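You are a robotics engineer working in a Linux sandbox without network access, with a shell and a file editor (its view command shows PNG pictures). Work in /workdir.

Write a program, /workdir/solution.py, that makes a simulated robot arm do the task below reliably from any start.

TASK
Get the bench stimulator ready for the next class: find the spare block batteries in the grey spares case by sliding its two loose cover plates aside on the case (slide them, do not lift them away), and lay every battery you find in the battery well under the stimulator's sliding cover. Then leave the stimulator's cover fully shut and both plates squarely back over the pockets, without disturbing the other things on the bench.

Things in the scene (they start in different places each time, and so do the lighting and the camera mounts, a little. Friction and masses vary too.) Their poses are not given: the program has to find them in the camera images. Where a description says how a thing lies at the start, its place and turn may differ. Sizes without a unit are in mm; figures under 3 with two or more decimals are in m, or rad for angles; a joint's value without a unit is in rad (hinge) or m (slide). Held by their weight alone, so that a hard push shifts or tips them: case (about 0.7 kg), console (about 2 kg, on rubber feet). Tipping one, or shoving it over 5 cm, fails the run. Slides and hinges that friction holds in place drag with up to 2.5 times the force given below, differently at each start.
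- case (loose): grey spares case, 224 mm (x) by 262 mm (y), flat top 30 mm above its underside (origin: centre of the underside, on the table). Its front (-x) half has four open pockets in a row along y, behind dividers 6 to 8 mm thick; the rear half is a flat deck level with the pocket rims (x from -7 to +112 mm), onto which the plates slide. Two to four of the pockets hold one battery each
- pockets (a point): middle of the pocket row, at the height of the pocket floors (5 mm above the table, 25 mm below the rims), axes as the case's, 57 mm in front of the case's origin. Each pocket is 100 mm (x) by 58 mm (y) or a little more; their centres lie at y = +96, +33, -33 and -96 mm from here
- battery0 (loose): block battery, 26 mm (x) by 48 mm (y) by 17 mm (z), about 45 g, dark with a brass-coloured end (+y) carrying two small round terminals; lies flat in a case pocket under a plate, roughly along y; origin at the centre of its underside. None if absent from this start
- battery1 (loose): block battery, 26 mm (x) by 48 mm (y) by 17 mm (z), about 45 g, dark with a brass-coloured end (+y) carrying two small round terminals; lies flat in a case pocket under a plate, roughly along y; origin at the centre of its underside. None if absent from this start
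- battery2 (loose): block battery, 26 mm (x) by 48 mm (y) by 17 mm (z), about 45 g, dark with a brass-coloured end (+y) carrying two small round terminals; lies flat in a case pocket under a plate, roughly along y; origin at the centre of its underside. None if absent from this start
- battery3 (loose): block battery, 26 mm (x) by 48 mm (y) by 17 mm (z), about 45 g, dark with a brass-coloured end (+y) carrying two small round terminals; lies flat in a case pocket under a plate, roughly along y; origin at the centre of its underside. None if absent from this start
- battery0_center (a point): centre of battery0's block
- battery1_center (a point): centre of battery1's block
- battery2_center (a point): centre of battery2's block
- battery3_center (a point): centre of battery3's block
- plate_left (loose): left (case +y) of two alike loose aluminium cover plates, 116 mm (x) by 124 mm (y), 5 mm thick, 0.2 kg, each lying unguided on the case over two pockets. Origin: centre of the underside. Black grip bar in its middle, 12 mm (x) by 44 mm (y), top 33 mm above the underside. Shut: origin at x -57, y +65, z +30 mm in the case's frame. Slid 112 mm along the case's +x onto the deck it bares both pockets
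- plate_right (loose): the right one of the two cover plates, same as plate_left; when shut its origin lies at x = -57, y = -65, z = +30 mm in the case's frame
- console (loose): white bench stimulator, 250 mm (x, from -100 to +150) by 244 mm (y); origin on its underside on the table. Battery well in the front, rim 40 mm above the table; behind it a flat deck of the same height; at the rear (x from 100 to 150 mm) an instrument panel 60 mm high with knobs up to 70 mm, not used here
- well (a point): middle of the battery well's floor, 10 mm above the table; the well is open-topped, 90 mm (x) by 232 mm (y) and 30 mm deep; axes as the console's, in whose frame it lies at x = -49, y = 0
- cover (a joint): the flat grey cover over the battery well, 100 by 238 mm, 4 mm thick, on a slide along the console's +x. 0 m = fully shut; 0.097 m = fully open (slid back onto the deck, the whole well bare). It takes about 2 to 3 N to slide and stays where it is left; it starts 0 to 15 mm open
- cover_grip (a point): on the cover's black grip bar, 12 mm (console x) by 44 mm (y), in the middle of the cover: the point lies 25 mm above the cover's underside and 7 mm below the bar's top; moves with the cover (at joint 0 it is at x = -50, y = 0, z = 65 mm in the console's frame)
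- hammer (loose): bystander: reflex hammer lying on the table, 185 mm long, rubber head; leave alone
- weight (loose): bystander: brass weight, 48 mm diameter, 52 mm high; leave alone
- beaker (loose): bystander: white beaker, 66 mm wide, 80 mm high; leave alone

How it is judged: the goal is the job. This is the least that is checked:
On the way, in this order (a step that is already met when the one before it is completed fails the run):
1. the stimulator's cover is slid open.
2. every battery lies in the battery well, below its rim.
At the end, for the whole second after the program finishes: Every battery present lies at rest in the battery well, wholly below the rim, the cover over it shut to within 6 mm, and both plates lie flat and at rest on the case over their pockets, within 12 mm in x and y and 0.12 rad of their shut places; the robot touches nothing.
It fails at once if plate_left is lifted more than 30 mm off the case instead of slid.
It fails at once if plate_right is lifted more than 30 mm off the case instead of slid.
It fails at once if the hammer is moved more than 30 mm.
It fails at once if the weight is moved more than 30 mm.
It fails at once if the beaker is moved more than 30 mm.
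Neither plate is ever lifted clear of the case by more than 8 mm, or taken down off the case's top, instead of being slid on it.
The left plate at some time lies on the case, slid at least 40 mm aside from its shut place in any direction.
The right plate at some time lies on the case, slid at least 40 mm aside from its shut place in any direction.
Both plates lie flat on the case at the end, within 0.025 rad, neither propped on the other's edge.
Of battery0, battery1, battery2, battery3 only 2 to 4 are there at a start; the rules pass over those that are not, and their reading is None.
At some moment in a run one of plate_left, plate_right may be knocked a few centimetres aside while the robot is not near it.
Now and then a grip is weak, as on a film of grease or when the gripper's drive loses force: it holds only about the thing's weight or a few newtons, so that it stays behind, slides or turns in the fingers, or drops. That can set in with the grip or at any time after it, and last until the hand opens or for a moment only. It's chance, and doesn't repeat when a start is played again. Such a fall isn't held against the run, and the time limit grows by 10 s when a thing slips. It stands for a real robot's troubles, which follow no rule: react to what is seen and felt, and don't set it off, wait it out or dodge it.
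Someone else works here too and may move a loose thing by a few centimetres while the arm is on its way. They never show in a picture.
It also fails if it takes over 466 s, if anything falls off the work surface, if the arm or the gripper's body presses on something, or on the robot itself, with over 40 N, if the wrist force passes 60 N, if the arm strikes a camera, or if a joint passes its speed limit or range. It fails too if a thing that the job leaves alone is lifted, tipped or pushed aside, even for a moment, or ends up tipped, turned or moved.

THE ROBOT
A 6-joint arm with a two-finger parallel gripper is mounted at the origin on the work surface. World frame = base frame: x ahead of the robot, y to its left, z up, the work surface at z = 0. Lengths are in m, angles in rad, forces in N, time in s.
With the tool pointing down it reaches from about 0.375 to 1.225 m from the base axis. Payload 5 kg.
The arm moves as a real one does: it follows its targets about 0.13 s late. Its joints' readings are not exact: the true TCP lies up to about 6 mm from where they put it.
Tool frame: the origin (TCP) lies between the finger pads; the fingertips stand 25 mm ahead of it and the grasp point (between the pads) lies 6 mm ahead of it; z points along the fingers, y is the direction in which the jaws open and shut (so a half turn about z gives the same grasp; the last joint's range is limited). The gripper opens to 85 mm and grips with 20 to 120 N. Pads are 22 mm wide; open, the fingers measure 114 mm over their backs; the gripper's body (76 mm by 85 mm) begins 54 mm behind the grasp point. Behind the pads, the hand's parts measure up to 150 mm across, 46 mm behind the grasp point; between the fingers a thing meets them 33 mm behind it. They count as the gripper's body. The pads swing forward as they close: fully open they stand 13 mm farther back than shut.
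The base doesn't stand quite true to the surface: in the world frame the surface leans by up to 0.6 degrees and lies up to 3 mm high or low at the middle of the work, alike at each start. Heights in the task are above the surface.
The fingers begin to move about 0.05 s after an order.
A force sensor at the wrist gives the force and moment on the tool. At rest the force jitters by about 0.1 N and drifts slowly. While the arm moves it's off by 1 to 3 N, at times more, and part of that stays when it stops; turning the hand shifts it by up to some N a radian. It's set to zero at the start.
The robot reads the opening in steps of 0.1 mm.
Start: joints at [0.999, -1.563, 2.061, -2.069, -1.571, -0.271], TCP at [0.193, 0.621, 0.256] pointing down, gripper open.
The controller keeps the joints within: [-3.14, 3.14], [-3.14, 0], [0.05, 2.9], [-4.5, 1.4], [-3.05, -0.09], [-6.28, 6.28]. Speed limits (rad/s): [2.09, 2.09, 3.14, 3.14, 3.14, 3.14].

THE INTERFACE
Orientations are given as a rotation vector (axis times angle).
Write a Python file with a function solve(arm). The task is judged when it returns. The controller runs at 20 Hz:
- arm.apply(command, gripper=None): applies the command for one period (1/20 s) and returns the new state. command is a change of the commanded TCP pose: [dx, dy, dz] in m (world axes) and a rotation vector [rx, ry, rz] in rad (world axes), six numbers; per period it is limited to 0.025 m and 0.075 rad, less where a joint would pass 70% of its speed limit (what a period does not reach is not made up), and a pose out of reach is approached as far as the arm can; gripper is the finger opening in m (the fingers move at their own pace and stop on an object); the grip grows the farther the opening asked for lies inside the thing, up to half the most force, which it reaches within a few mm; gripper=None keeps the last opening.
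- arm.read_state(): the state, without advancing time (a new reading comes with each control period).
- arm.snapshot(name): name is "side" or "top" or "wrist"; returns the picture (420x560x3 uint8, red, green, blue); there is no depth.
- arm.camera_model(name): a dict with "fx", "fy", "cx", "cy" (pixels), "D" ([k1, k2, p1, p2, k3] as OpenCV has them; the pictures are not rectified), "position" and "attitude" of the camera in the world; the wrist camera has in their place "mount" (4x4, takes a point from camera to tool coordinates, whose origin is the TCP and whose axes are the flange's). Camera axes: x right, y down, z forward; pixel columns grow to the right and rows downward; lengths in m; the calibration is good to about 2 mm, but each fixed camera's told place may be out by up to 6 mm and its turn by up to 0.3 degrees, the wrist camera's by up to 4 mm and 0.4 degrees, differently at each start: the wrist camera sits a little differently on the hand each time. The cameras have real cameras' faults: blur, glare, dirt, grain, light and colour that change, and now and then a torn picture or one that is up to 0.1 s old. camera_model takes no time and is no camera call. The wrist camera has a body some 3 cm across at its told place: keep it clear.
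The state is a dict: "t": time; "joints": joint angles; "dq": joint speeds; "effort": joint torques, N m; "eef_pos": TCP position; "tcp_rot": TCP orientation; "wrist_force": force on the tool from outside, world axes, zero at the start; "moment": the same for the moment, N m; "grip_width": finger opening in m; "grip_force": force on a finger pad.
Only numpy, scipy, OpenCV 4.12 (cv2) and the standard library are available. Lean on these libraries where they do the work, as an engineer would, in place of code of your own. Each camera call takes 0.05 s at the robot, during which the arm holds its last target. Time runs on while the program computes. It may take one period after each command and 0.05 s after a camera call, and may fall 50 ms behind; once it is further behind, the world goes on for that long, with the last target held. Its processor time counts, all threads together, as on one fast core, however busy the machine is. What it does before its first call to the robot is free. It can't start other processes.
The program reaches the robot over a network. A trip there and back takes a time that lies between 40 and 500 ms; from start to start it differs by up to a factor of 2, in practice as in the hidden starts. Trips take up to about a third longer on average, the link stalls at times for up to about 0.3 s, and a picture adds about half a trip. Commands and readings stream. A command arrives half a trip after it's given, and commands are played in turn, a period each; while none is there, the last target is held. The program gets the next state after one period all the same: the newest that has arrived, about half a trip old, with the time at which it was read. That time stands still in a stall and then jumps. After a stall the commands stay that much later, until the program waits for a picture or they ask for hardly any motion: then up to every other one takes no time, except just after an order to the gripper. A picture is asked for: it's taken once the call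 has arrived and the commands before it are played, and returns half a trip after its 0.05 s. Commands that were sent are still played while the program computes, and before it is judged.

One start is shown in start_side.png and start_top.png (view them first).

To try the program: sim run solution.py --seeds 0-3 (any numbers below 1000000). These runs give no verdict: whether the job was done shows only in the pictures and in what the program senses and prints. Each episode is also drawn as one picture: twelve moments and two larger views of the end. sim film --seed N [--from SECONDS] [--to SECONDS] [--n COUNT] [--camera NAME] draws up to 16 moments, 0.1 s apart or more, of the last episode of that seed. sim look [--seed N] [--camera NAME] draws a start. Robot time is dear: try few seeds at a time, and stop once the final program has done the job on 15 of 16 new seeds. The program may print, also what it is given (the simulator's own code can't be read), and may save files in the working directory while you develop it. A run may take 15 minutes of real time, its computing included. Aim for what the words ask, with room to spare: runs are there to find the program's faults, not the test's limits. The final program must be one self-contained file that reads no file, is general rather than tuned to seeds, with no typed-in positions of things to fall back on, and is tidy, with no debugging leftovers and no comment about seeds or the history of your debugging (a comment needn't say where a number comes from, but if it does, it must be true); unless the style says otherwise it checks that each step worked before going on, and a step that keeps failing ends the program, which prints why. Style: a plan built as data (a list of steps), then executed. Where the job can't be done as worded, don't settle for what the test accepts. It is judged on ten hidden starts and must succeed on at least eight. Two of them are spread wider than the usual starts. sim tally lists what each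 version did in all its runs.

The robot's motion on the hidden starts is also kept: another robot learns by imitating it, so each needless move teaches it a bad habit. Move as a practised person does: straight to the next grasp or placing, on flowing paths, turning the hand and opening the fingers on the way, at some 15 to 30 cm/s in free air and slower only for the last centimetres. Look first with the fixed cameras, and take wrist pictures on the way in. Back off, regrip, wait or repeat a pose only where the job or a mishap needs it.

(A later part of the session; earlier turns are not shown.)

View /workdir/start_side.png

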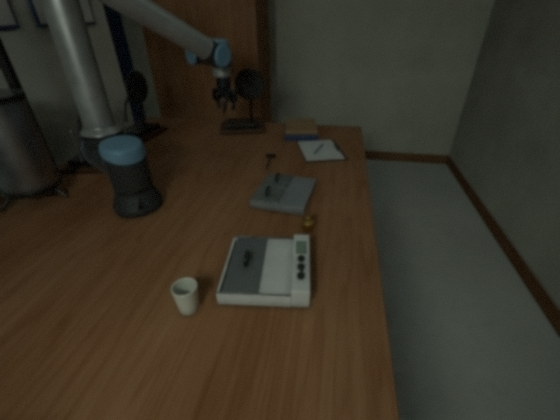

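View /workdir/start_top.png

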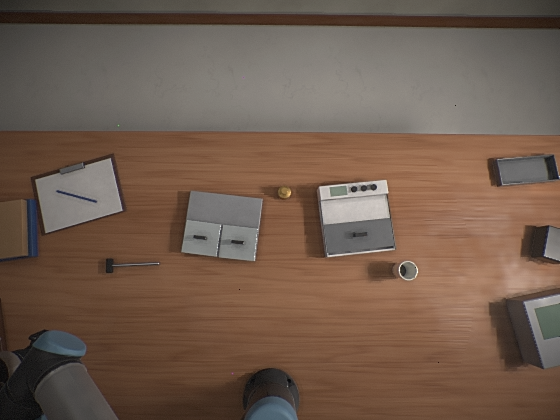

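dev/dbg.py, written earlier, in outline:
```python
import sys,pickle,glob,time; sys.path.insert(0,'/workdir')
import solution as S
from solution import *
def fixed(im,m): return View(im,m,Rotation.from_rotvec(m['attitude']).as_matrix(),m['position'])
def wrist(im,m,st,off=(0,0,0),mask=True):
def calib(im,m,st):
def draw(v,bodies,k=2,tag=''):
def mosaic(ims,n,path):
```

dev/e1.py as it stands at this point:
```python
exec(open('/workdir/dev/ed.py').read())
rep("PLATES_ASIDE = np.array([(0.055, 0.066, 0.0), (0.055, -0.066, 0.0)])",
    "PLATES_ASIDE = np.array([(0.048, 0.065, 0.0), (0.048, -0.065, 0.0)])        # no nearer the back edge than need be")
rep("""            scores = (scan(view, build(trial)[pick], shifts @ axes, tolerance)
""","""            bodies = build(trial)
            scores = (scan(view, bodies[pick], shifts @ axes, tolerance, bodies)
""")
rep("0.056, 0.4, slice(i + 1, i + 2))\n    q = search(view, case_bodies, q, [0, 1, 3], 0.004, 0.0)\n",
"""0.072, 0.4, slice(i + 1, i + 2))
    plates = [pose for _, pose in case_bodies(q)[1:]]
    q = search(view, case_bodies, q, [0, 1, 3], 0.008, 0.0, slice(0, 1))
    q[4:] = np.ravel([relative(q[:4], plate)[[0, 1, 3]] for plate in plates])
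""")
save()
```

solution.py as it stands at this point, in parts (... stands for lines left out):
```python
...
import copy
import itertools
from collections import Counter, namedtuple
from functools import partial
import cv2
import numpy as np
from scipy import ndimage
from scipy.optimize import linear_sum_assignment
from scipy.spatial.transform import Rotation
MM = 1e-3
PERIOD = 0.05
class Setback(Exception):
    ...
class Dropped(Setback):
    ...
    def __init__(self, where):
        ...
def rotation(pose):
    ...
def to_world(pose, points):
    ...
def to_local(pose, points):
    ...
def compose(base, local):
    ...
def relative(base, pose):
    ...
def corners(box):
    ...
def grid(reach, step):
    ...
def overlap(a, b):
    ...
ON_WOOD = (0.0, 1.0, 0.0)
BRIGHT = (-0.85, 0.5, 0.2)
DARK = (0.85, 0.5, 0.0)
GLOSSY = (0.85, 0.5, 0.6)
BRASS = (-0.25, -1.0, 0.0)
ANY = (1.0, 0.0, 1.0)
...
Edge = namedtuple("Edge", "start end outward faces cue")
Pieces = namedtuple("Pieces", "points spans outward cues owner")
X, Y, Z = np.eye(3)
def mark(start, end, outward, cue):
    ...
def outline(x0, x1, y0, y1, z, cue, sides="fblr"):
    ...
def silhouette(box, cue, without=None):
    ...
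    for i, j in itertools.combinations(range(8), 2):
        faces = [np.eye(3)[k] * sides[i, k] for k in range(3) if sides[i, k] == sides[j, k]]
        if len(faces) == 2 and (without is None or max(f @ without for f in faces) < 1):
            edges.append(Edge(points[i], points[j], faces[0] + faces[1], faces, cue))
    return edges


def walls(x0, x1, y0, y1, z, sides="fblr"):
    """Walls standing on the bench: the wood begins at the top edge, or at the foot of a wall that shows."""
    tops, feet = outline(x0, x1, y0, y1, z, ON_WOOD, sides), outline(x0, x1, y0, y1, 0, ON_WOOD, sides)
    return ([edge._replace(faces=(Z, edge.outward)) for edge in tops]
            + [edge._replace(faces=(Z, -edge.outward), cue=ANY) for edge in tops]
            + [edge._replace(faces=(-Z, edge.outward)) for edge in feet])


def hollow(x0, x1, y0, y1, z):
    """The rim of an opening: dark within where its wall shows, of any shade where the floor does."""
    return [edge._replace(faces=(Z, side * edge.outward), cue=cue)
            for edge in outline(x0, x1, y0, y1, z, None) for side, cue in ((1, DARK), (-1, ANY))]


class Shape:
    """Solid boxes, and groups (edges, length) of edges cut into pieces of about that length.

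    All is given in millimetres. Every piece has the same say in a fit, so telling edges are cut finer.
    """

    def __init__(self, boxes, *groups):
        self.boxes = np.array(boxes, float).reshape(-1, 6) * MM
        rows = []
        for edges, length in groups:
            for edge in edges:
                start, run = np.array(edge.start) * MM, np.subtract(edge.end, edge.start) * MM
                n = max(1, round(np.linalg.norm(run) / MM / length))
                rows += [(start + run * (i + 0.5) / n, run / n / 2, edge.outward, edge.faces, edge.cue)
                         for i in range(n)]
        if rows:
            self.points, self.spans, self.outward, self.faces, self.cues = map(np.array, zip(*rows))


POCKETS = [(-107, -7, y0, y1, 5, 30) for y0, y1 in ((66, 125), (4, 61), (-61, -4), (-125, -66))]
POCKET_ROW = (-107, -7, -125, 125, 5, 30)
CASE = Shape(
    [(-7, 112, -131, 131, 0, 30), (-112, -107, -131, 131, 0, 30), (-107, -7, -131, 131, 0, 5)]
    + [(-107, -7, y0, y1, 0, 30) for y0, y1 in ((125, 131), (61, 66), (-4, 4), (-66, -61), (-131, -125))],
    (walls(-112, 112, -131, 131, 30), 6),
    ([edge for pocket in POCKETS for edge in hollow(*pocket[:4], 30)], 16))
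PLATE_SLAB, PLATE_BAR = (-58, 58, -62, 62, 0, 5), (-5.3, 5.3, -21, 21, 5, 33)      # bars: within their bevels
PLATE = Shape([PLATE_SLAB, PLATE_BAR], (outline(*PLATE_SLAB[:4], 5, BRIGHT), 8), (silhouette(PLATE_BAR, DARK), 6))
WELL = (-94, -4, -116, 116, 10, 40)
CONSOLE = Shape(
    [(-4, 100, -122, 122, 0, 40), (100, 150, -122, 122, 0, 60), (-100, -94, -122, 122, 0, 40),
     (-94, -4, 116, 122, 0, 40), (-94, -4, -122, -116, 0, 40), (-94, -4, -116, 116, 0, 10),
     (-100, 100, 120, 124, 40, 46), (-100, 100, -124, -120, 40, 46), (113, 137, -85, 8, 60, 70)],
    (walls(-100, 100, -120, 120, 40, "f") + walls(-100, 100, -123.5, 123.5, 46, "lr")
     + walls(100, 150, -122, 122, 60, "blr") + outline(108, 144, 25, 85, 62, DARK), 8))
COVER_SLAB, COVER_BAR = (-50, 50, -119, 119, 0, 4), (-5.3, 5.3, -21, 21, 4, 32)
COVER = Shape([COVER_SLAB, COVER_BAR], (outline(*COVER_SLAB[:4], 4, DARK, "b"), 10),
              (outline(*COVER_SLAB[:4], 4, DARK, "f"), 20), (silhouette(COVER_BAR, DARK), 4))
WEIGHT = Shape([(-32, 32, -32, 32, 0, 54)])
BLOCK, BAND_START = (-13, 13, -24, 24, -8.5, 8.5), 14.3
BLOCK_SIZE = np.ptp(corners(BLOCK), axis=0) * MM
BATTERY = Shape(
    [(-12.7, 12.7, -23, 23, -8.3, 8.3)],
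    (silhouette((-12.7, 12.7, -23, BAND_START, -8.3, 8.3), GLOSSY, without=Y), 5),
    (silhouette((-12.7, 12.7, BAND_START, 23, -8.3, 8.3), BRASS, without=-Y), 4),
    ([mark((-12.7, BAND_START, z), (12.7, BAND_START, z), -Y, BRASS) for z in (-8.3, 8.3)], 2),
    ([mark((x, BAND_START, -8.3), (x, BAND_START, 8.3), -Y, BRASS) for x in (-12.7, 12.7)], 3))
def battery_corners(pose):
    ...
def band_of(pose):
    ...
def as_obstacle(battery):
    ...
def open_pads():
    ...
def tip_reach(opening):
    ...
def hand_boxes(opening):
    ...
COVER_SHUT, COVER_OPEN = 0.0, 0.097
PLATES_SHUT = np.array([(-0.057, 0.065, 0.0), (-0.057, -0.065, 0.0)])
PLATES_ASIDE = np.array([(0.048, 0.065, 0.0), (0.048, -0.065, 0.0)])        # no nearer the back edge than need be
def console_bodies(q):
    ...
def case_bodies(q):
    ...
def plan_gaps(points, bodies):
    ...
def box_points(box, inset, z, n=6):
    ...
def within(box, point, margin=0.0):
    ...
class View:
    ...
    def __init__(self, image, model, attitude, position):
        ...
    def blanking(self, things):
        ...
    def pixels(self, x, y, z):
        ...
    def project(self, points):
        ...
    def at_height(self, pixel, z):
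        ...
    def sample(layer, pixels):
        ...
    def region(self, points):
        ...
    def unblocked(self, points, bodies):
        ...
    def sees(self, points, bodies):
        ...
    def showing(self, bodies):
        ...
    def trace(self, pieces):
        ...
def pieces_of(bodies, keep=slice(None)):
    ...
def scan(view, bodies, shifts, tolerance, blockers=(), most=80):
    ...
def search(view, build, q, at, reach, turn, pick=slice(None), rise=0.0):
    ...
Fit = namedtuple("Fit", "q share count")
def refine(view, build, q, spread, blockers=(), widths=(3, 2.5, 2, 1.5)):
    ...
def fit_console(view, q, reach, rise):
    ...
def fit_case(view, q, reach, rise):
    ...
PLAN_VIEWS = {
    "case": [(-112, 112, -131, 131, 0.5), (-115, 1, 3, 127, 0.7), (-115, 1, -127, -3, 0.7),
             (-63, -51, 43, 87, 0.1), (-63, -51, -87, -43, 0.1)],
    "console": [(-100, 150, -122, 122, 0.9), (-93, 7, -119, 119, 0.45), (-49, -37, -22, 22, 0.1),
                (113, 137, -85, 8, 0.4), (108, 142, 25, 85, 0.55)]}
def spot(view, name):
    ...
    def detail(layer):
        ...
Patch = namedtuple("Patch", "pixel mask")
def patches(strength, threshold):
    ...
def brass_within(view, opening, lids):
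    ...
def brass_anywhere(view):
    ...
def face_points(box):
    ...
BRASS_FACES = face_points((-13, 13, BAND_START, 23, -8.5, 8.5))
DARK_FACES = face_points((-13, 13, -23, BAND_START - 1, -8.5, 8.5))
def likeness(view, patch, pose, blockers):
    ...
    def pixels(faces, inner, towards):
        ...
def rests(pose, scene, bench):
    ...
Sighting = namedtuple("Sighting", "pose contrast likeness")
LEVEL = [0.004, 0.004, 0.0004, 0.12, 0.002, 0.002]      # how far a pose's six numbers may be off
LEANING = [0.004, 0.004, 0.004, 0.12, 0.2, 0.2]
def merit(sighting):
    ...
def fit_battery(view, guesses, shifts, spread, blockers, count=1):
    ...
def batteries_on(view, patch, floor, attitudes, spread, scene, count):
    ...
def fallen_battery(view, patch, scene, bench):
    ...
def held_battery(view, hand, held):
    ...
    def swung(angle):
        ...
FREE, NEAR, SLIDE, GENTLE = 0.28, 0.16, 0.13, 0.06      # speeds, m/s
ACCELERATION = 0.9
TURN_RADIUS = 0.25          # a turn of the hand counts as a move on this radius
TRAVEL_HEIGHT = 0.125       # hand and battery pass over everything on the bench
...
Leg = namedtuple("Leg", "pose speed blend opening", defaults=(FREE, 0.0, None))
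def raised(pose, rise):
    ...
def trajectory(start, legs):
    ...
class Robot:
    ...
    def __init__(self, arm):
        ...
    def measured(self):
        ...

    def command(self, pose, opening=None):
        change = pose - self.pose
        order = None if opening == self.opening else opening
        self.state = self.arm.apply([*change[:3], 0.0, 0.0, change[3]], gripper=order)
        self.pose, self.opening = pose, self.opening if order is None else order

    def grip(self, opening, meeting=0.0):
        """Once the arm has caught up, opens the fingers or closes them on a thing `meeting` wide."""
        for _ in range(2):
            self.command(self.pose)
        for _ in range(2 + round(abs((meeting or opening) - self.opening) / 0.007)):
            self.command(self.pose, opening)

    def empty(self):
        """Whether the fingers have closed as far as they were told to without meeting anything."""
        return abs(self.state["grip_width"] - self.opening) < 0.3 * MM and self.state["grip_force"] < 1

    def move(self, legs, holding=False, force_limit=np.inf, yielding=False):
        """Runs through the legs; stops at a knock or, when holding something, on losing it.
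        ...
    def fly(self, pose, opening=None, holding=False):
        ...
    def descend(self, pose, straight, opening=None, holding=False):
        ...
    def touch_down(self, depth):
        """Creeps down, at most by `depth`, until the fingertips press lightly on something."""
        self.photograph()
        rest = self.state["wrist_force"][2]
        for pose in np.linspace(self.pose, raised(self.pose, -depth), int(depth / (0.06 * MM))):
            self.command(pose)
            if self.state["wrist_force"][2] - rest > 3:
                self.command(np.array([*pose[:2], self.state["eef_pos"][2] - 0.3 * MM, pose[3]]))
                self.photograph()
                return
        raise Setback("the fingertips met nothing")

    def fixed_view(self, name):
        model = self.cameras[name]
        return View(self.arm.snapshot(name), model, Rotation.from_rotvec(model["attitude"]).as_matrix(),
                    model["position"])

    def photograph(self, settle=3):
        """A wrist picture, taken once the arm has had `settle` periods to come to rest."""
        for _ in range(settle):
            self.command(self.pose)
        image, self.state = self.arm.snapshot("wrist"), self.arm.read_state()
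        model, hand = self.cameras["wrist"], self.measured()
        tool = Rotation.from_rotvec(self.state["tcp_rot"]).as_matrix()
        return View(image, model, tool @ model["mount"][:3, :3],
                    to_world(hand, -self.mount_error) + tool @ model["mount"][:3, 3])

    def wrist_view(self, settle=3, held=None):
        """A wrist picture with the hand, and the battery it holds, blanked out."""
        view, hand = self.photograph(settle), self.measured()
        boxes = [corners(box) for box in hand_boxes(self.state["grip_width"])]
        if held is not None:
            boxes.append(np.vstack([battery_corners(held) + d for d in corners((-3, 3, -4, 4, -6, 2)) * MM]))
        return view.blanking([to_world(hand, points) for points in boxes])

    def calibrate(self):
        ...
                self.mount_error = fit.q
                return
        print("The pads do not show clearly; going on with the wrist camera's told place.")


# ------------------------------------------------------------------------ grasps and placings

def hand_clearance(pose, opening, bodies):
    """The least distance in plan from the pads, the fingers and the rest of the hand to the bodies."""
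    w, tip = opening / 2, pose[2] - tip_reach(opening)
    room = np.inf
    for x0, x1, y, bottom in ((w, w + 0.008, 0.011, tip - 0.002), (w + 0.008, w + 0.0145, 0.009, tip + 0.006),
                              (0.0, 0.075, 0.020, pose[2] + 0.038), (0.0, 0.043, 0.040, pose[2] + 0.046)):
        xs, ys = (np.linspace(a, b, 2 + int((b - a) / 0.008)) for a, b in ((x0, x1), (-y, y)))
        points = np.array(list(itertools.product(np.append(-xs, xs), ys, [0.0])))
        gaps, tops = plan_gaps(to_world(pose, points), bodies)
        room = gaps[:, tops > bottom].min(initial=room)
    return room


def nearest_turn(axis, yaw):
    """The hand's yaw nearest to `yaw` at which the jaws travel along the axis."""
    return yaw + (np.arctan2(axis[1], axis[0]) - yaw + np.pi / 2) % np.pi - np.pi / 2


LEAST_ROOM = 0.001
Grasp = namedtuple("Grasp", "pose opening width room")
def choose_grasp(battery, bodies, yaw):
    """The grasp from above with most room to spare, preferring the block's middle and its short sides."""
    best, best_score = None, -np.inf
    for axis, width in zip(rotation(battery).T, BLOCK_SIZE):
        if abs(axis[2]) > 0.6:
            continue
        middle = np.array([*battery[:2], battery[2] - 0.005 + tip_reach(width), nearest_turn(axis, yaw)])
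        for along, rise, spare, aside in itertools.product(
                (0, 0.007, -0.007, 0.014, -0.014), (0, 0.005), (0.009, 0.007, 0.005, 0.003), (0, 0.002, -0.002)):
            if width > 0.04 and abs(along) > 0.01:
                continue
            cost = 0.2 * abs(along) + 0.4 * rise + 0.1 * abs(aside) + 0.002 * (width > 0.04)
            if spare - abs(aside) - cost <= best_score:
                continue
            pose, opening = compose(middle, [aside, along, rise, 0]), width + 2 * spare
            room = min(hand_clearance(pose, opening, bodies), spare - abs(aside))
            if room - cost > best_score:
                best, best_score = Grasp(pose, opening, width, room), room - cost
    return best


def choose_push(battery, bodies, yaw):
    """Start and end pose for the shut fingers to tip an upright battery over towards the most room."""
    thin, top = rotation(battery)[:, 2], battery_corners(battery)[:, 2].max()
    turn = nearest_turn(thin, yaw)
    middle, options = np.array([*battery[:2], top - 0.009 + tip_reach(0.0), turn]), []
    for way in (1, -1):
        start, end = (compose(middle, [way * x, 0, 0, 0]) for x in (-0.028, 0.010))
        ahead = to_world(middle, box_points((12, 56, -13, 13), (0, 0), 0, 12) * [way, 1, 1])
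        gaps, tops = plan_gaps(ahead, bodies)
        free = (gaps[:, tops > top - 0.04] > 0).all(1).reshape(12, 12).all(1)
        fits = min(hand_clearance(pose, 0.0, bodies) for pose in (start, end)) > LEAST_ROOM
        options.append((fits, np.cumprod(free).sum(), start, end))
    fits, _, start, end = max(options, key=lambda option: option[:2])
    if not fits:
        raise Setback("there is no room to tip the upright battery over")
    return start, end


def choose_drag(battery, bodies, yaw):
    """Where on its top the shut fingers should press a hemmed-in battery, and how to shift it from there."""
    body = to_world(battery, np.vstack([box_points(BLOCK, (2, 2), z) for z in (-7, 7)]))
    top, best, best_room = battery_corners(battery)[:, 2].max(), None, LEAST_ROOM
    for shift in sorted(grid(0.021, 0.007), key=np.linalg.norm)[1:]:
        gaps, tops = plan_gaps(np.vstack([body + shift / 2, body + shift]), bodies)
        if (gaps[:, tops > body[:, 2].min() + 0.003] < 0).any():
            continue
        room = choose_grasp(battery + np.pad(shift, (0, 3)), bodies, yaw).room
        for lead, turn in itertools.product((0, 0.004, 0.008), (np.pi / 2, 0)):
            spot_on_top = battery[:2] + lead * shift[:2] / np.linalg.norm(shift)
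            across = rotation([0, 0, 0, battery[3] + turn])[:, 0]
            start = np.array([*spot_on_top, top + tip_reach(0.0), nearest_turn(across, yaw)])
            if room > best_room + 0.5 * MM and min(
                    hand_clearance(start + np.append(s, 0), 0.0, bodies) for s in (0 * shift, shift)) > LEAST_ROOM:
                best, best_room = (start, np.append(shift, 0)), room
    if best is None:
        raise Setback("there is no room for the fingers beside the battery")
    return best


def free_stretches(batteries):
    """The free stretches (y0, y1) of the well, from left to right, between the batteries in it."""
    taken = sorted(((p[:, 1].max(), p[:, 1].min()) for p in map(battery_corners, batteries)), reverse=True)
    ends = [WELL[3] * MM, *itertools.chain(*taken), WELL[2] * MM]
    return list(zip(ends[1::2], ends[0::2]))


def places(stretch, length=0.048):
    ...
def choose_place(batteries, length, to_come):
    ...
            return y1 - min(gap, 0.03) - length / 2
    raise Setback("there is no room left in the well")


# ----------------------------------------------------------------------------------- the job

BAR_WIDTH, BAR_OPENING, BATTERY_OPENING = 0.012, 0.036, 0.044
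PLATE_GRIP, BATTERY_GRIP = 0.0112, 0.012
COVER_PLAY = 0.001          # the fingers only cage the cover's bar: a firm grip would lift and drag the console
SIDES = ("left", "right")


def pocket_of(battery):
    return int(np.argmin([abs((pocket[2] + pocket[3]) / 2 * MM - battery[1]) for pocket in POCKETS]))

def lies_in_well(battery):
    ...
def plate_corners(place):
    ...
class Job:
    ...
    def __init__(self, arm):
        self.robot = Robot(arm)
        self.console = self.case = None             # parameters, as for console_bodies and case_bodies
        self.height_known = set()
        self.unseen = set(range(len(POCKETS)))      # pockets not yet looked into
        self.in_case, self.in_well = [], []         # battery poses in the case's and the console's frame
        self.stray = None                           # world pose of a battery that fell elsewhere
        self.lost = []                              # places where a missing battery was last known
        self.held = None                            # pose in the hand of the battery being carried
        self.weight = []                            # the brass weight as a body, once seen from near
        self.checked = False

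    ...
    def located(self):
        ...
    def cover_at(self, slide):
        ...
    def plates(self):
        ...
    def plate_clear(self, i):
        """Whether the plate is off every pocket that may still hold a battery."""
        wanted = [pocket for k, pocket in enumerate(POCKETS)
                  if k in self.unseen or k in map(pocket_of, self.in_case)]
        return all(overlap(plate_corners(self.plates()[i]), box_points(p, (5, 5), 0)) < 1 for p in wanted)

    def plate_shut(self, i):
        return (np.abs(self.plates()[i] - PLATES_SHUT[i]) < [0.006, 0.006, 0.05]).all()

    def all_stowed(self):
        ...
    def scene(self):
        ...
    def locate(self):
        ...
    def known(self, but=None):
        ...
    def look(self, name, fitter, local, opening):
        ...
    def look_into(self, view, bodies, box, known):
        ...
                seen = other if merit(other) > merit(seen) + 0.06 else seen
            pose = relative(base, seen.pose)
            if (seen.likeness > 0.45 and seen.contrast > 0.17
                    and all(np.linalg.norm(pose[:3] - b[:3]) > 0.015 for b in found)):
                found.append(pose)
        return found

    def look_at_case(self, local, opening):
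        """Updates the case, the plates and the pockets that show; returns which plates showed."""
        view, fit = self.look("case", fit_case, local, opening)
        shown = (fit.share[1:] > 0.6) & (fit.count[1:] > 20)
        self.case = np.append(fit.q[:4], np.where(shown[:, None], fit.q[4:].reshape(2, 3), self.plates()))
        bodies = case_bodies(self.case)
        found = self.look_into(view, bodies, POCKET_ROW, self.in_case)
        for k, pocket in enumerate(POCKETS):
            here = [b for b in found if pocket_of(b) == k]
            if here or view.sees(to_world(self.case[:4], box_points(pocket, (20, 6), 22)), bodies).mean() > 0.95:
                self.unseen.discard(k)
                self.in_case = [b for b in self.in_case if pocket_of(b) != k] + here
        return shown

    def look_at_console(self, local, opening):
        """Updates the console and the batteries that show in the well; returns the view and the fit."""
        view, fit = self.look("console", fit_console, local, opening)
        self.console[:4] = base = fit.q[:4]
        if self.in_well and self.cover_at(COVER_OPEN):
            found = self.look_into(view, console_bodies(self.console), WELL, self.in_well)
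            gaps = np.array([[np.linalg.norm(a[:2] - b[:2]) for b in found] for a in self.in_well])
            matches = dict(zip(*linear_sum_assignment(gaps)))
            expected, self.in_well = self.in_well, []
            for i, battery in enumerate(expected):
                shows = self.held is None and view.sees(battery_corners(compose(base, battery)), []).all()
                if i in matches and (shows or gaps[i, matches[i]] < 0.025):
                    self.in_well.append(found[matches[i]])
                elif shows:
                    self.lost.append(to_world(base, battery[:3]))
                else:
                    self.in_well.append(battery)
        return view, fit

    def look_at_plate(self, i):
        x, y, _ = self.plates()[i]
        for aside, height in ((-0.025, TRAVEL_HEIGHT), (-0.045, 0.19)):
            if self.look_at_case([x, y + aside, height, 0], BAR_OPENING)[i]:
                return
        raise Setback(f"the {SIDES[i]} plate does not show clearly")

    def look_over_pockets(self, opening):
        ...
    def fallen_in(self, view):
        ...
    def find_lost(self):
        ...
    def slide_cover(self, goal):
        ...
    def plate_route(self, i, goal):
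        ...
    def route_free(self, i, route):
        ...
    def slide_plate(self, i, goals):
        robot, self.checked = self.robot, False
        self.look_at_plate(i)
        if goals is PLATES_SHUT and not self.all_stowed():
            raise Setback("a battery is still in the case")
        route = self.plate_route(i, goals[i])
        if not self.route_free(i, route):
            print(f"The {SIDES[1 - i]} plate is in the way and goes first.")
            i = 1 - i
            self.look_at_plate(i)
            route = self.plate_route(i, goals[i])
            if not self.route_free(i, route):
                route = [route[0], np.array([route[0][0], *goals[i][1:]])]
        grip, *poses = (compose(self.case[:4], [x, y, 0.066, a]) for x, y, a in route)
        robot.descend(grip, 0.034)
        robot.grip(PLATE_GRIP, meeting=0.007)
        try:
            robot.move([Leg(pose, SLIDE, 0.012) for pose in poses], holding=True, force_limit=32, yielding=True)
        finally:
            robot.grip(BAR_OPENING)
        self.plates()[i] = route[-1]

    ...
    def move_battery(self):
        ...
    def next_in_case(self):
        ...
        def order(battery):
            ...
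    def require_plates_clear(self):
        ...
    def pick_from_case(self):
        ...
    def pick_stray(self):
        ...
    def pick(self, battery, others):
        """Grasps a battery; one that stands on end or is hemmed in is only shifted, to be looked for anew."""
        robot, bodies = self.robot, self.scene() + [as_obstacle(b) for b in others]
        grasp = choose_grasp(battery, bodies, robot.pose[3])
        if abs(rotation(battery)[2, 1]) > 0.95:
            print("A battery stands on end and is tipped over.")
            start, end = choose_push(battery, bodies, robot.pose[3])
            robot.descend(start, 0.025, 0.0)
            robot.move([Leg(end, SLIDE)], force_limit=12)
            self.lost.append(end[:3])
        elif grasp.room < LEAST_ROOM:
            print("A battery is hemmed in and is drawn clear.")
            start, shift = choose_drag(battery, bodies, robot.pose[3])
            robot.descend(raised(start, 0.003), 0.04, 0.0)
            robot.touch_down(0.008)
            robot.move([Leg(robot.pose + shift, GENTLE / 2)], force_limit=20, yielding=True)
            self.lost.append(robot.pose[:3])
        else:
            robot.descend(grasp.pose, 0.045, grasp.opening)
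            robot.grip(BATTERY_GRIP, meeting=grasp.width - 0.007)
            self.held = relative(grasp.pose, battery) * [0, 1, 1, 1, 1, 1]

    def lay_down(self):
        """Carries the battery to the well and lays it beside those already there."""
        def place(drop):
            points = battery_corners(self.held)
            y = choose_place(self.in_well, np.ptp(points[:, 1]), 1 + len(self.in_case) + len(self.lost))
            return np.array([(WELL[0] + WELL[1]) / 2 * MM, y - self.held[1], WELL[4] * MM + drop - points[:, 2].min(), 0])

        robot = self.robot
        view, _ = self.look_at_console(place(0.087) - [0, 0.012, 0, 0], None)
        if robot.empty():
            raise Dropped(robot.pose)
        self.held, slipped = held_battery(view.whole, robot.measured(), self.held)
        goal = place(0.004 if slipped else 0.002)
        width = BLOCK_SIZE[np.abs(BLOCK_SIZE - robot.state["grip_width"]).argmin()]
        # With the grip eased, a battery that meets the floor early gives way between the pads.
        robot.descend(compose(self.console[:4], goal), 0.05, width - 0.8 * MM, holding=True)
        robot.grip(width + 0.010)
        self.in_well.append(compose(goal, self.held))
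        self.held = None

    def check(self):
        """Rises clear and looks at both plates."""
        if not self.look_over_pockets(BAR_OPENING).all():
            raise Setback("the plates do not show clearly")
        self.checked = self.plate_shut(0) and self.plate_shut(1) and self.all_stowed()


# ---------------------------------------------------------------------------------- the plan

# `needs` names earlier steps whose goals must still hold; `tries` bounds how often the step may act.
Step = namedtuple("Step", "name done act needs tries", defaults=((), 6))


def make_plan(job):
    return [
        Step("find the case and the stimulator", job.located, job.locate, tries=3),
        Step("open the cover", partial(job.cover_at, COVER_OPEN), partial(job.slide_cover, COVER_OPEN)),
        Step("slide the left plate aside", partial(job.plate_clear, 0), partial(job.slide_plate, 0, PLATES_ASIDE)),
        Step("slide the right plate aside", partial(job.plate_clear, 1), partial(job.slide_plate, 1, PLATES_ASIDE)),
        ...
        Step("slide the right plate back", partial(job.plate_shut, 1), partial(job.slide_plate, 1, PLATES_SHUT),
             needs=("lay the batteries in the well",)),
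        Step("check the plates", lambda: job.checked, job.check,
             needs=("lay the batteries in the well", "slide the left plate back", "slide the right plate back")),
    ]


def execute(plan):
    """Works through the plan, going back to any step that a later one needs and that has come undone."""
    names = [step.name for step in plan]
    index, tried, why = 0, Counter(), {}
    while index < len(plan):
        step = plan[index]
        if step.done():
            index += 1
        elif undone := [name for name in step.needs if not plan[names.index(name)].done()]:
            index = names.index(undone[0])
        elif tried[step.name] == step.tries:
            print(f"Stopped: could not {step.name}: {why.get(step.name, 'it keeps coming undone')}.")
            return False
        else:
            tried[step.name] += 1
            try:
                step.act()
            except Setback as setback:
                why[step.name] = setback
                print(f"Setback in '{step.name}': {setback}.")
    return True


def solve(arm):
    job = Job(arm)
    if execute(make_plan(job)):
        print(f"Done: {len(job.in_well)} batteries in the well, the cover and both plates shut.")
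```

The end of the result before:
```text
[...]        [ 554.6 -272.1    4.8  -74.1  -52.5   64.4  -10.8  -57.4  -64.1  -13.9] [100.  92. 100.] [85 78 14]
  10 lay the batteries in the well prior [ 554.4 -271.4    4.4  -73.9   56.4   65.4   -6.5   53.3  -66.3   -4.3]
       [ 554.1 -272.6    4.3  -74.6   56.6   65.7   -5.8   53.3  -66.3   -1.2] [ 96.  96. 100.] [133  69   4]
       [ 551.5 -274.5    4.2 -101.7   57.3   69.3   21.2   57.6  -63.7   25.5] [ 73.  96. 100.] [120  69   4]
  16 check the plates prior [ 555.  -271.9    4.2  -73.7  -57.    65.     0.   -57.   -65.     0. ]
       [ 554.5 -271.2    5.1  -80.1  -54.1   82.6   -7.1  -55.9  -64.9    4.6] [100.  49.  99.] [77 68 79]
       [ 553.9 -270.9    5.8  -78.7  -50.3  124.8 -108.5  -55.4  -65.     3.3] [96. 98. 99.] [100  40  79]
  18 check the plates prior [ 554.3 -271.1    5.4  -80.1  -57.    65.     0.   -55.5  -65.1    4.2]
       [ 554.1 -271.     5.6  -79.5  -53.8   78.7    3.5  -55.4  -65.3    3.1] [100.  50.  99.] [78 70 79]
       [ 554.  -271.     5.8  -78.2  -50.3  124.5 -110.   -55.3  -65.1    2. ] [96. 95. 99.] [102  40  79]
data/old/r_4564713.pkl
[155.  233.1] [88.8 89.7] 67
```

```bash
cd /workdir && python3 - <<'E'
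import sys; sys.path.insert(0,'/workdir/dev')
from dbg import *
import prev
ims=[]
for key,i in (('4539531',10),('4508236',9)):
    R=load(key); p=R['pics'][i]; v=wrist(p['im'],R['ms']['wrist'],p['st'],p['off'])
    q=p['case'].copy()
    a=search(v,case_bodies,q,[0,1,3],.064,.28); print(a*1e3)
    for fn in (prev.fit_case,fit_case):
        ims.append(draw(v,case_bodies(fn(v,q.copy(),.064,0).q),2,str(i))[:620,150:1000])
mosaic(ims,2,'pics/a.png')
E
```

View /workdir/pics/a.png

```text
[ 554.4 -272.9    4.4  -73.9   56.4   65.4   -6.5   53.3  -66.3   -4.3]
[ 620.6 -283.8    3.4   93.5   55.7   65.7   -5.2   52.9  -66.8    0.7]
```

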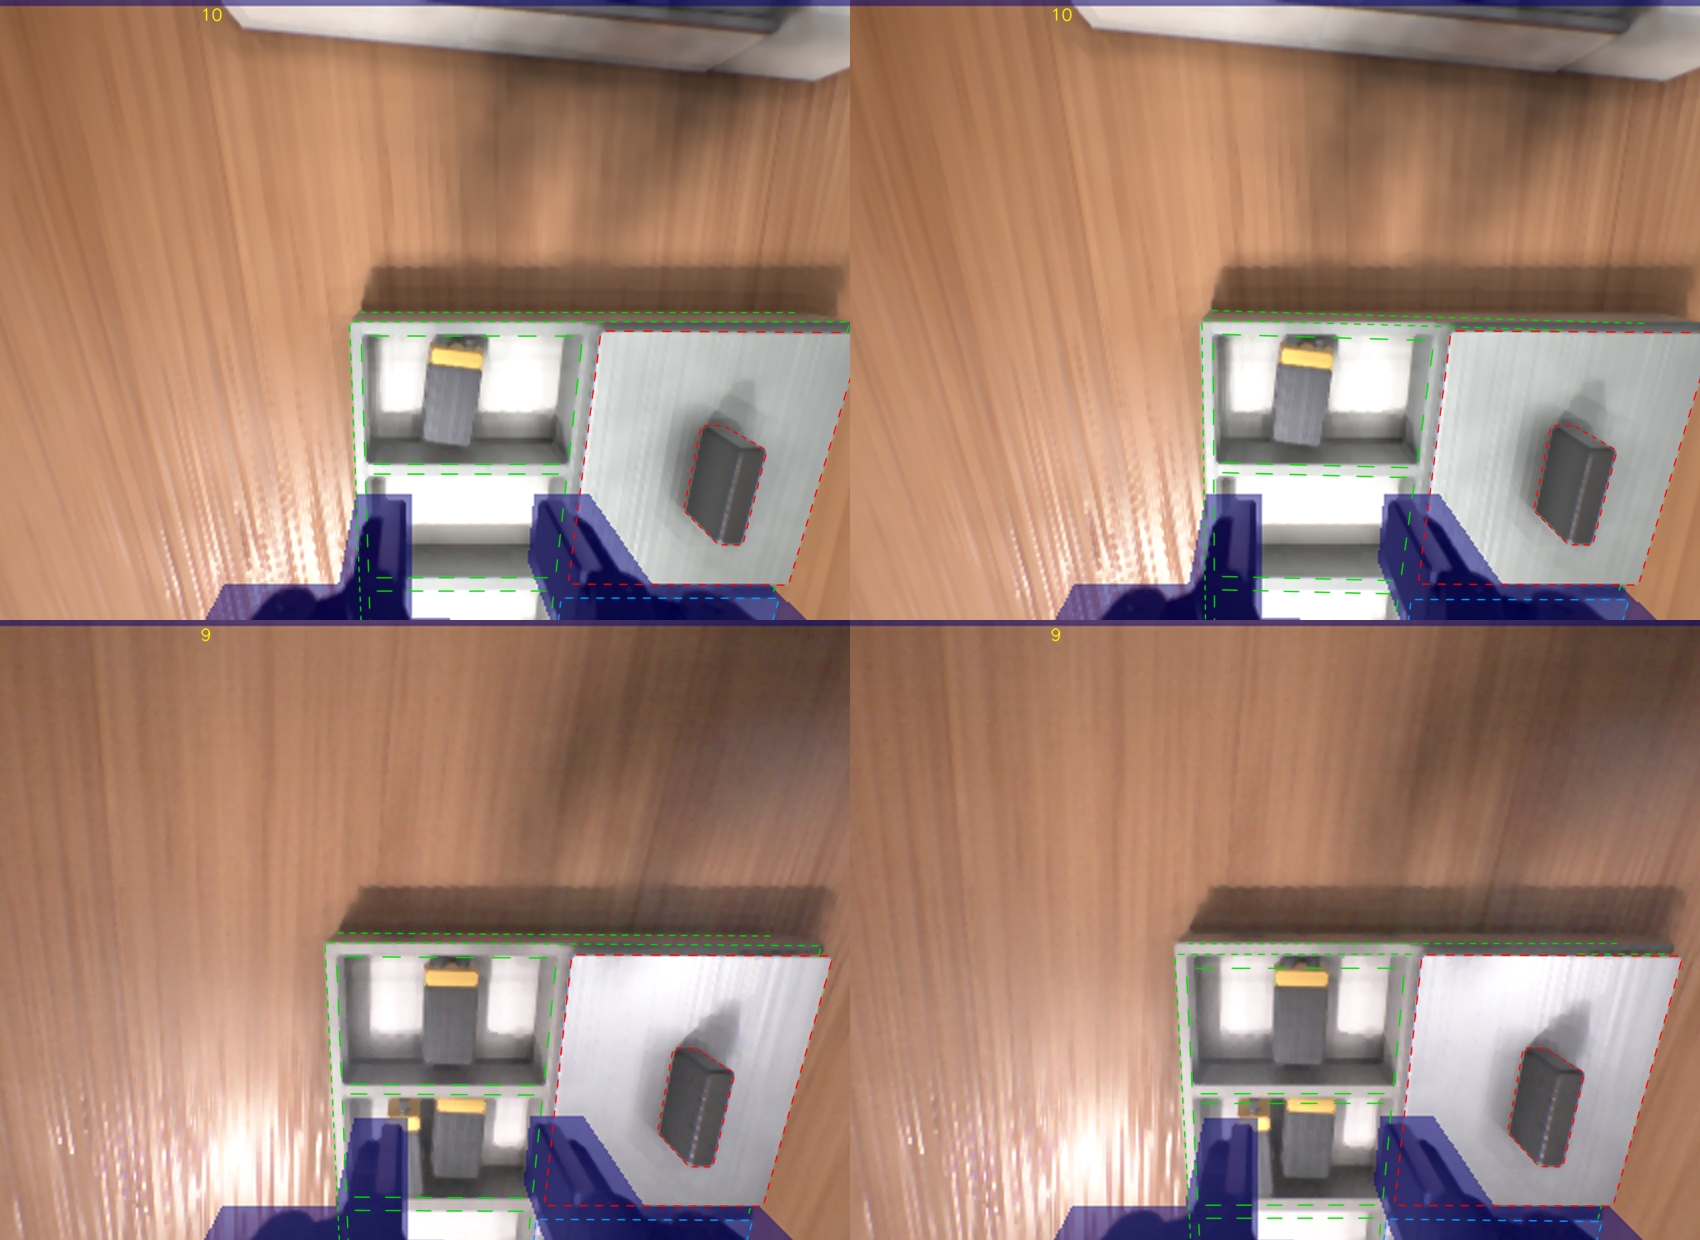

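```bash
cd /workdir && cat > dev/t14.py <<'E'
import sys; sys.path.insert(0,'/workdir/dev')
from dbg import *
cv2.setNumThreads(1)
files='data/old/r_4164695.pkl data/old/r_4266261.pkl data/old/r_4296242.pkl data/old/r_4300323.pkl data/old/r_4516222.pkl data/r_4508236.pkl data/r_4539531.pkl data/r_4392581.pkl'.split()
D=[]
for f in files:
    R=load(f); ps=[(i,p) for i,p in enumerate(R['pics'][:26]) if p.get('case') is not None and p['cam']=='wrist' and any(n=='fit_case' for n,_ in p['fits'])]
    if '4392581' in f: ps=ps[:4]
    D.append((f,[(i,wrist(p['im'],R['ms']['wrist'],p['st'],p['off']),p['case']) for i,p in ps]))
W=walls(-112,112,-131,131,30); boxes=CASE.boxes/MM
rims=[e for p in POCKETS for e in hollow(*p[:4],30)]
def old(view,q,reach,rise):
    q = search(view, case_bodies, q, [0, 1, 3], reach, min(0.28, 5 * reach), rise=rise)
    for i in (0, 1):
        if view.sees(pieces_of(case_bodies(q)[i + 1:i + 2]).points, []).mean() > 0.3:
            q = search(view, case_bodies, q, [4 + 3 * i, 5 + 3 * i, 6 + 3 * i], 0.072, 0.4, slice(i + 1, i + 2))
    q = search(view, case_bodies, q, [0, 1, 3], 0.004, 0.0)
    return refine(view, case_bodies, q, [0.005, 0.005, 0.001 + rise / 2, 0.03] + [0.003, 0.003, 0.03] * 2)
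k=int(sys.argv[1])
a,b,c,d=[(6,6,6,16),(6,8,20,8),(6,12,24,8),(6,6,300,8),(8,12,24,6),(6,20,20,8)][k]
S.CASE=Shape(boxes,(W[:4],a),(W[4:8],b),(W[8:],c),(rims,d))
for fn in (old,fit_case):
    E=[];SH=[];bad=[]
    for f,ps in D:
        r=[fn(v,q.copy(),.064,.005 if j==0 else 0) for j,(i,v,q) in enumerate(ps)]
        Q=np.array([x.q[:4] for x in r]); e=(Q-np.median(Q,0))*1e3; E+=list(e); SH+=[x.share[0] for x in r]
        bad+=[(f[-11:-4],i,np.round(x).astype(int).tolist(),int(y.share[0]*100)) for (i,_,_),x,y in zip(ps,e,r) if np.abs(x[:2]).max()>2.2 or abs(x[3])>13 or y.share[0]<.68]
    print((a,b,c,d),fn.__name__,'rms',np.round(np.sqrt(np.mean(np.square(E),0)),2).tolist(),'share',int(np.mean(SH)*100),int(np.min(SH)*100),bad)
E
nproc; for k in 0 1 2 3 4 5; do OMP_NUM_THREADS=1 python3 dev/t14.py $k > /tmp/o$k & done; wait; cat /tmp/o[0-5]
```

```text
4
(6, 6, 6, 16) old rms [0.93, 0.97, 0.56, 2.16] share 88 52 [('4164695', 4, [4, 0, -1, 0], 94), ('4266261', 4, [2, 2, -1, -1], 94), ('4508236', 9, [0, 0, 0, -6], 60), ('4508236', 15, [0, 3, 0, 1], 52), ('4508236', 16, [0, 5, 0, 0], 53)]
(6, 6, 6, 16) fit_case rms [0.97, 0.95, 0.54, 3.63] share 89 73 [('4164695', 4, [4, 0, -1, 0], 92), ('4266261', 4, [2, 2, -1, -1], 94), ('4508236', 9, [1, -4, 0, 1], 76), ('4539531', 10, [-3, -3, -1, -24], 73)]
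(6, 8, 20, 8) old rms [0.88, 0.73, 0.55, 2.29] share 87 69 [('4164695', 4, [4, 0, -1, -1], 90), ('4266261', 4, [2, 2, -1, -1], 90)]
(6, 8, 20, 8) fit_case rms [0.9, 0.73, 0.56, 2.44] share 87 69 [('4164695', 4, [4, 0, -1, -1], 90), ('4266261', 4, [2, 2, -1, -1], 90)]
(6, 12, 24, 8) old rms [0.93, 0.86, 0.58, 2.39] share 87 56 [('4164695', 4, [4, 0, -1, -1], 90), ('4266261', 4, [2, 2, -1, -1], 90), ('4300323', 14, [0, 4, 0, -6], 56)]
(6, 12, 24, 8) fit_case rms [0.93, 0.87, 0.55, 2.22] share 87 66 [('4164695', 4, [4, 0, -1, -1], 90), ('4266261', 4, [2, 2, -1, -1], 90), ('4508236', 4, [2, -4, 0, 0], 66)]
(6, 6, 300, 8) old rms [0.99, 0.93, 0.58, 4.2] share 86 59 [('4164695', 4, [4, 0, -1, -1], 90), ('4266261', 4, [2, 2, -1, -1], 90), ('4300323', 4, [3, -2, -1, 17], 59), ('4508236', 4, [2, -4, -1, -2], 62), ('4539531', 4, [2, -3, -1, 22], 62)]
(6, 6, 300, 8) fit_case rms [0.99, 0.88, 0.57, 3.11] share 86 58 [('4164695', 4, [4, 0, -1, -1], 90), ('4266261', 4, [2, 2, -1, -1], 90), ('4300323', 4, [3, -2, -1, 18], 58), ('4508236', 4, [3, -4, -1, -1], 65)]
(8, 12, 24, 6) old rms [0.9, 1.22, 0.55, 2.15] share 83 42 [('4164695', 4, [4, 0, -1, -1], 87), ('4266261', 4, [2, 2, -1, -1], 85), ('4300323', 14, [0, 5, 0, -2], 51), ('4508236', 4, [2, -4, 0, -1], 54), ('4508236', 16, [-1, 5, 0, -1], 42)]
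(8, 12, 24, 6) fit_case rms [0.89, 1.15, 0.57, 2.32] share 84 50 [('4164695', 4, [4, 0, -1, -1], 83), ('4266261', 4, [2, 2, -1, -1], 85), ('4296242', 21, [0, -6, 0, -5], 62), ('4508236', 4, [2, -4, 0, -3], 50)]
(6, 20, 20, 8) old rms [0.93, 0.73, 0.58, 2.27] share 87 69 [('4164695', 4, [4, 0, -1, -1], 90), ('4266261', 4, [2, 2, -1, -1], 90)]
(6, 20, 20, 8) fit_case rms [0.9, 0.73, 0.55, 2.22] share 87 69 [('4164695', 4, [4, 0, -1, -1], 90), ('4266261', 4, [2, 2, -1, -1], 90)]
```

```bash
cd /workdir && cat > dev/e2.py <<'E'
exec(open('/workdir/dev/ed.py').read())
between("def walls(","def hollow(",'''def wall_tops(x0, x1, y0, y1, z, sides="fblr"):
    """Walls on the bench that look away from the camera: the wood begins at their top edge."""
    return [edge._replace(faces=(Z, edge.outward)) for edge in outline(x0, x1, y0, y1, z, ON_WOOD, sides)]


def wall_faces(x0, x1, y0, y1, z, sides="fblr"):
    """Walls on the bench that look towards the camera: the wood begins at their foot."""
    return ([edge._replace(faces=(Z, -edge.outward)) for edge in outline(x0, x1, y0, y1, z, ANY, sides)]
            + [edge._replace(faces=(-Z, edge.outward)) for edge in outline(x0, x1, y0, y1, 0, ON_WOOD, sides)])


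''')
rep("""    (walls(-112, 112, -131, 131, 30), 6),
    ([edge for pocket in POCKETS for edge in hollow(*pocket[:4], 30)], 16))""",
"""    (wall_tops(-112, 112, -131, 131, 30), 6), (wall_faces(-112, 112, -131, 131, 30), 20),
    ([edge for pocket in POCKETS for edge in hollow(*pocket[:4], 30)], 8))""")
rep("""CONSOLE = Shape(
""","""CONSOLE_WALLS = [(-100, 100, -120, 120, 40, "f"), (-100, 100, -123.5, 123.5, 46, "lr"),
                 (100, 150, -122, 122, 60, "blr")]
CONSOLE = Shape(
""")
rep("""    (walls(-100, 100, -120, 120, 40, "f") + walls(-100, 100, -123.5, 123.5, 46, "lr")
     + walls(100, 150, -122, 122, 60, "blr") + outline(108, 144, 25, 85, 62, DARK), 8))""",
"""    ([edge for wall in CONSOLE_WALLS for edge in wall_tops(*wall) + wall_faces(*wall)], 8),
    (outline(108, 144, 25, 85, 62, DARK), 8))""")

# robot
between("    def grip(self","    def empty(",'''    def hold(self, periods, opening=None):
        for _ in range(periods):
            self.command(self.pose, opening)

    def grip(self, opening):
        """Once the arm has caught up, sets the fingers' opening and gives them time to get there."""
        self.hold(2)
        self.hold(2 + int(np.ceil(abs(opening - self.opening) / 0.007)), opening)

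''')
between("    def photograph(","    def wrist_view(",'''    def catch_up(self, settle=3):
        """Lets the arm come to rest and the readings catch up with it; returns the wrist picture taken then."""
        for periods in (settle, 4):
            self.hold(periods)
            image, self.state = self.arm.snapshot("wrist"), self.arm.read_state()
            if (np.abs(self.measured() - self.pose) < [0.002, 0.002, 0.002, 0.01]).all():
                break
        else:
            self.pose = self.measured()     # the controller has cut a move short
        return image

    def photograph(self, settle):
        image, model, hand = self.catch_up(settle), self.cameras["wrist"], self.measured()
        tool = Rotation.from_rotvec(self.state["tcp_rot"]).as_matrix()
        return View(image, model, tool @ model["mount"][:3, :3],
                    to_world(hand, -self.mount_error) + tool @ model["mount"][:3, 3])

''')
rep("""        self.photograph()
        rest =""","""        self.catch_up()
        rest =""")
rep("""                self.photograph()
                return""","""                self.catch_up()
                return""")

# clearance
between("def hand_clearance(","def nearest_turn(",'''def hand_clearance(pose, bodies, opening=0.0, width=0.0):
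    """The least distance in plan from the hand to the bodies while its pads close from `opening` to `width`."""
    w, tip = opening / 2, pose[2] - tip_reach(opening)
    room = np.inf
    for x0, x1, y, bottom in ((width / 2, w + 0.008, 0.011, tip - 0.002), (w + 0.008, w + 0.0145, 0.009, tip + 0.006),
                              (0.0, 0.075, 0.020, pose[2] + 0.038), (0.0, 0.043, 0.040, pose[2] + 0.046)):
        xs, ys = (np.linspace(a, b, 2 + int((b - a) / 0.005)) for a, b in ((x0, x1), (-y, y)))
        points = np.array(list(itertools.product(np.append(-xs, xs), ys, [0.0])))
        gaps, tops = plan_gaps(to_world(pose, points), bodies)
        room = gaps[:, tops > bottom].min(initial=room)
    return room


''')
rep("hand_clearance(pose, opening, bodies), spare","hand_clearance(pose, bodies, opening, width), spare")
rep("hand_clearance(pose, 0.0, bodies) for pose","hand_clearance(pose, bodies) for pose")
between("def choose_drag(","def free_stretches(",'''def choose_drag(batteries, scene, yaw):
    """Where the shut fingers should press one of these hemmed-in batteries, and how shift it, to free one."""
    best, best_room = None, LEAST_ROOM
    for battery in batteries:
        rest = [b for b in batteries if b is not battery]
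        bodies = scene + [as_obstacle(b) for b in rest]
        body = to_world(battery, np.vstack([box_points(BLOCK, (2, 2), z) for z in (-7, 7)]))
        height = battery_corners(battery)[:, 2].max() + tip_reach(0.0)
        for shift in sorted(grid(0.028, 0.007), key=np.linalg.norm)[1:]:
            gaps, tops = plan_gaps(np.vstack([body + shift * share for share in (0.25, 0.5, 0.75, 1)]), bodies)
            if (gaps[:, tops > body[:, 2].min() + 0.003] < 0).any():
                continue
            moved = battery + np.pad(shift, (0, 3))
            room = max([choose_grasp(moved, bodies, yaw).room]
                       + [choose_grasp(b, scene + [as_obstacle(moved)], yaw).room for b in rest])
            for lead, turn in itertools.product((0, 0.004, 0.008), (np.pi / 2, 0)):
                across = rotation([0, 0, 0, battery[3] + turn])[:, 0]
                start = np.array([*battery[:2] + lead * shift[:2] / np.linalg.norm(shift), height,
                                  nearest_turn(across, yaw)])
                if room > best_room + 0.5 * MM and LEAST_ROOM < min(
                        hand_clearance(pose, bodies) for pose in (start, start + np.append(shift, 0))):
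                    best, best_room = (start, np.append(shift, 0)), room
    if best is None:
        raise Setback("there is no room for the fingers beside the battery")
    return best


''')
rep("""            start, shift = choose_drag(battery, bodies, robot.pose[3])
""","""            beside = [b for b in others if np.linalg.norm(b[:2] - battery[:2]) < 0.045]
            start, shift = choose_drag([battery, *beside], self.scene(), robot.pose[3])
""")

# grips
rep("PLATE_GRIP, BATTERY_GRIP = 0.0112, 0.012\n","SQUEEZE = 0.0008            # a light grip: what meets something unforeseen gives way between the pads\n")
rep("robot.grip(PLATE_GRIP, meeting=0.007)","robot.grip(BAR_WIDTH - SQUEEZE)")
rep("robot.grip(BATTERY_GRIP, meeting=grasp.width - 0.007)","robot.grip(grasp.width - SQUEEZE)")
between("        goal = place(0.004 if slipped","        self.in_well.append(compose(goal",'''        goal = place(0.004 if slipped else 0.002)
        pose = compose(self.console[:4], goal)
        if slipped:
            # The hold is tested again just above the floor, lest the fingertips come down on a dropped battery.
            robot.descend(raised(pose, 0.012), 0.038, holding=True)
            robot.catch_up()
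            robot.move([Leg(pose, GENTLE)], holding=True, force_limit=12)
        else:
            robot.descend(pose, 0.05, holding=True)
        robot.grip(robot.state["grip_width"] + 0.011)
''')

# plates that are not where they were
rep("""        self.in_case, self.in_well = [], []  ""","""        self.astray = set()                         # plates that did not show where they should have
        self.in_case, self.in_well = [], []  """)
rep("""        return all(overlap(plate_corners(self.plates()[i]), box_points(p, (5, 5), 0)) < 1 for p in wanted)""",
"""        plate = plate_corners(self.plates()[i])
        return not wanted or i not in self.astray and all(overlap(plate, box_points(p, (10, 5), 0)) < 1 for p in wanted)""")
rep("""        return (np.abs(self.plates()[i] - PLATES_SHUT[i])""","""        return i not in self.astray and (np.abs(self.plates()[i] - PLATES_SHUT[i])""")
between("    def look_at_case(","    def look_at_console(",'''    def look_at_case(self, local, opening):
        """Updates the case, the plates and the pockets that show; returns which plates showed."""
        view, fit = self.look("case", fit_case, local, opening)
        shown = (fit.share[1:] > 0.6) & (fit.count[1:] > 20)
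        self.case = np.append(fit.q[:4], np.where(shown[:, None], fit.q[4:].reshape(2, 3), self.plates()))
        bodies = case_bodies(self.case)
        for i, plate in enumerate(bodies[1:]):
            if shown[i]:
                self.astray.discard(i)
            elif view.sees(pieces_of([plate]).points, []).mean() > 0.6:
                self.astray.add(i)
        found = self.look_into(view, bodies, POCKET_ROW, self.in_case)
        for k, pocket in enumerate(POCKETS):
            here = [b for b in found if pocket_of(b) == k]
            bare = view.sees(to_world(self.case[:4], box_points(pocket, (20, 6), 22)), bodies).mean() > 0.95
            if here or bare and not self.astray:
                self.unseen.discard(k)
                self.in_case = [b for b in self.in_case if pocket_of(b) != k] + here
        return shown

''')
rep("((-0.025, TRAVEL_HEIGHT), (-0.045, 0.19)):","((-0.025, TRAVEL_HEIGHT), (-0.045, 0.19), (-0.06, 0.27)):")
rep('plate does not show clearly")\n\n    def look_over','plate is not to be seen lying on the case")\n\n    def look_over')
rep("""            raise Setback("a battery is still in the case")
""","""            raise Setback("a battery is still in the case")
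        if self.plate_shut(i) if goals is PLATES_SHUT else self.plate_clear(i):
            return
""")
rep("""        if not self.look_over_pockets(BAR_OPENING).all():
            raise Setback("the plates do not show clearly")
        self.checked = self.plate_shut(0) and self.plate_shut(1) and self.all_stowed()""",
"""        shown = self.look_over_pockets(BAR_OPENING)
        self.checked = shown.all() and self.plate_shut(0) and self.plate_shut(1) and self.all_stowed()""")
between("def execute(","def solve(",'''def execute(plan):
    """Works through the plan, going back to any step that a later one needs and that has come undone."""
    names = [step.name for step in plan]
    index, tried, setbacks = 0, Counter(), []
    while index < len(plan):
        step = plan[index]
        if step.done():
            index += 1
        elif undone := [name for name in step.needs if not plan[names.index(name)].done()]:
            index = names.index(undone[0])
        elif tried[step.name] == step.tries or len(setbacks) == MOST_SETBACKS_IN_A_ROW:
            print(f"Stopped: could not {step.name}: {setbacks[-1] if setbacks else 'it keeps coming undone'}.")
            return False
        else:
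            tried[step.name] += 1
            try:
                step.act()
                setbacks.clear()
            except Setback as setback:
                setbacks.append(setback)
                print(f"Setback in '{step.name}': {setback}.")
    return True


''')
rep("""defaults=((), 6))
""","""defaults=((), 6))
MOST_SETBACKS_IN_A_ROW = 4
""")
rep("tries=16)","tries=24)")
save()
E
python3 dev/e2.py; cat > dev/t15.py <<'E'
import sys; sys.path.insert(0,'/workdir/dev')
from dbg import *
import os
print(os.listdir('data/top')[:3],os.listdir('data/side')[:3])
E
python3 dev/t15.py; cat dev/t_coarse.py | head -30; ls dev; grep -n "spot" dev/t*.py | head
```

```text
['15.png', '14.png', '24.png'] ['15.png', '14.png', '24.png']
import sys,pickle,glob,time; sys.path.insert(0,'dev')
from base import *
ms,_,_=pickle.load(open(glob.glob('data/p0*')[0],'rb'))
for s in range(30):
    v=fixed(cv2.imread(f'data/top/{s}.png')[...,::-1].copy(),ms['top']); t=time.process_time()
    o=coarse(v); print(s,{k:np.round(x,3).tolist() for k,x in o.items()},round(time.process_time()-t,2))
base.py
dbg.py
drop.py
e1.py
e2.py
ed.py
grips.py
log.py
mv.py
prev.py
probe0.py
probe1.py
probe2.py
rep.py
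run.sh
show.py
t1.py
t10.py
t11.py
t12.py
t13.py
t14.py
t15.py
t2.py
t3.py
t4.py
t5.py
t6.py
t7.py
t8.py
t9.py
t_coarse.py
touch.py
vis.py
w.py
wrap.py
dev/t6.py:6:    con=fit_console(v,np.r_[spot(v,'console')[1],.007],.014,0); case=fit_case(v,np.r_[spot(v,'case')[1],PLATES_SHUT.ravel()],.014,0)
dev/t6.py:20:                for px in brass_spots(v,to_world(r.q[:4],corners(np.array([-105,-9,-123,123,30,30])*MM))):
```

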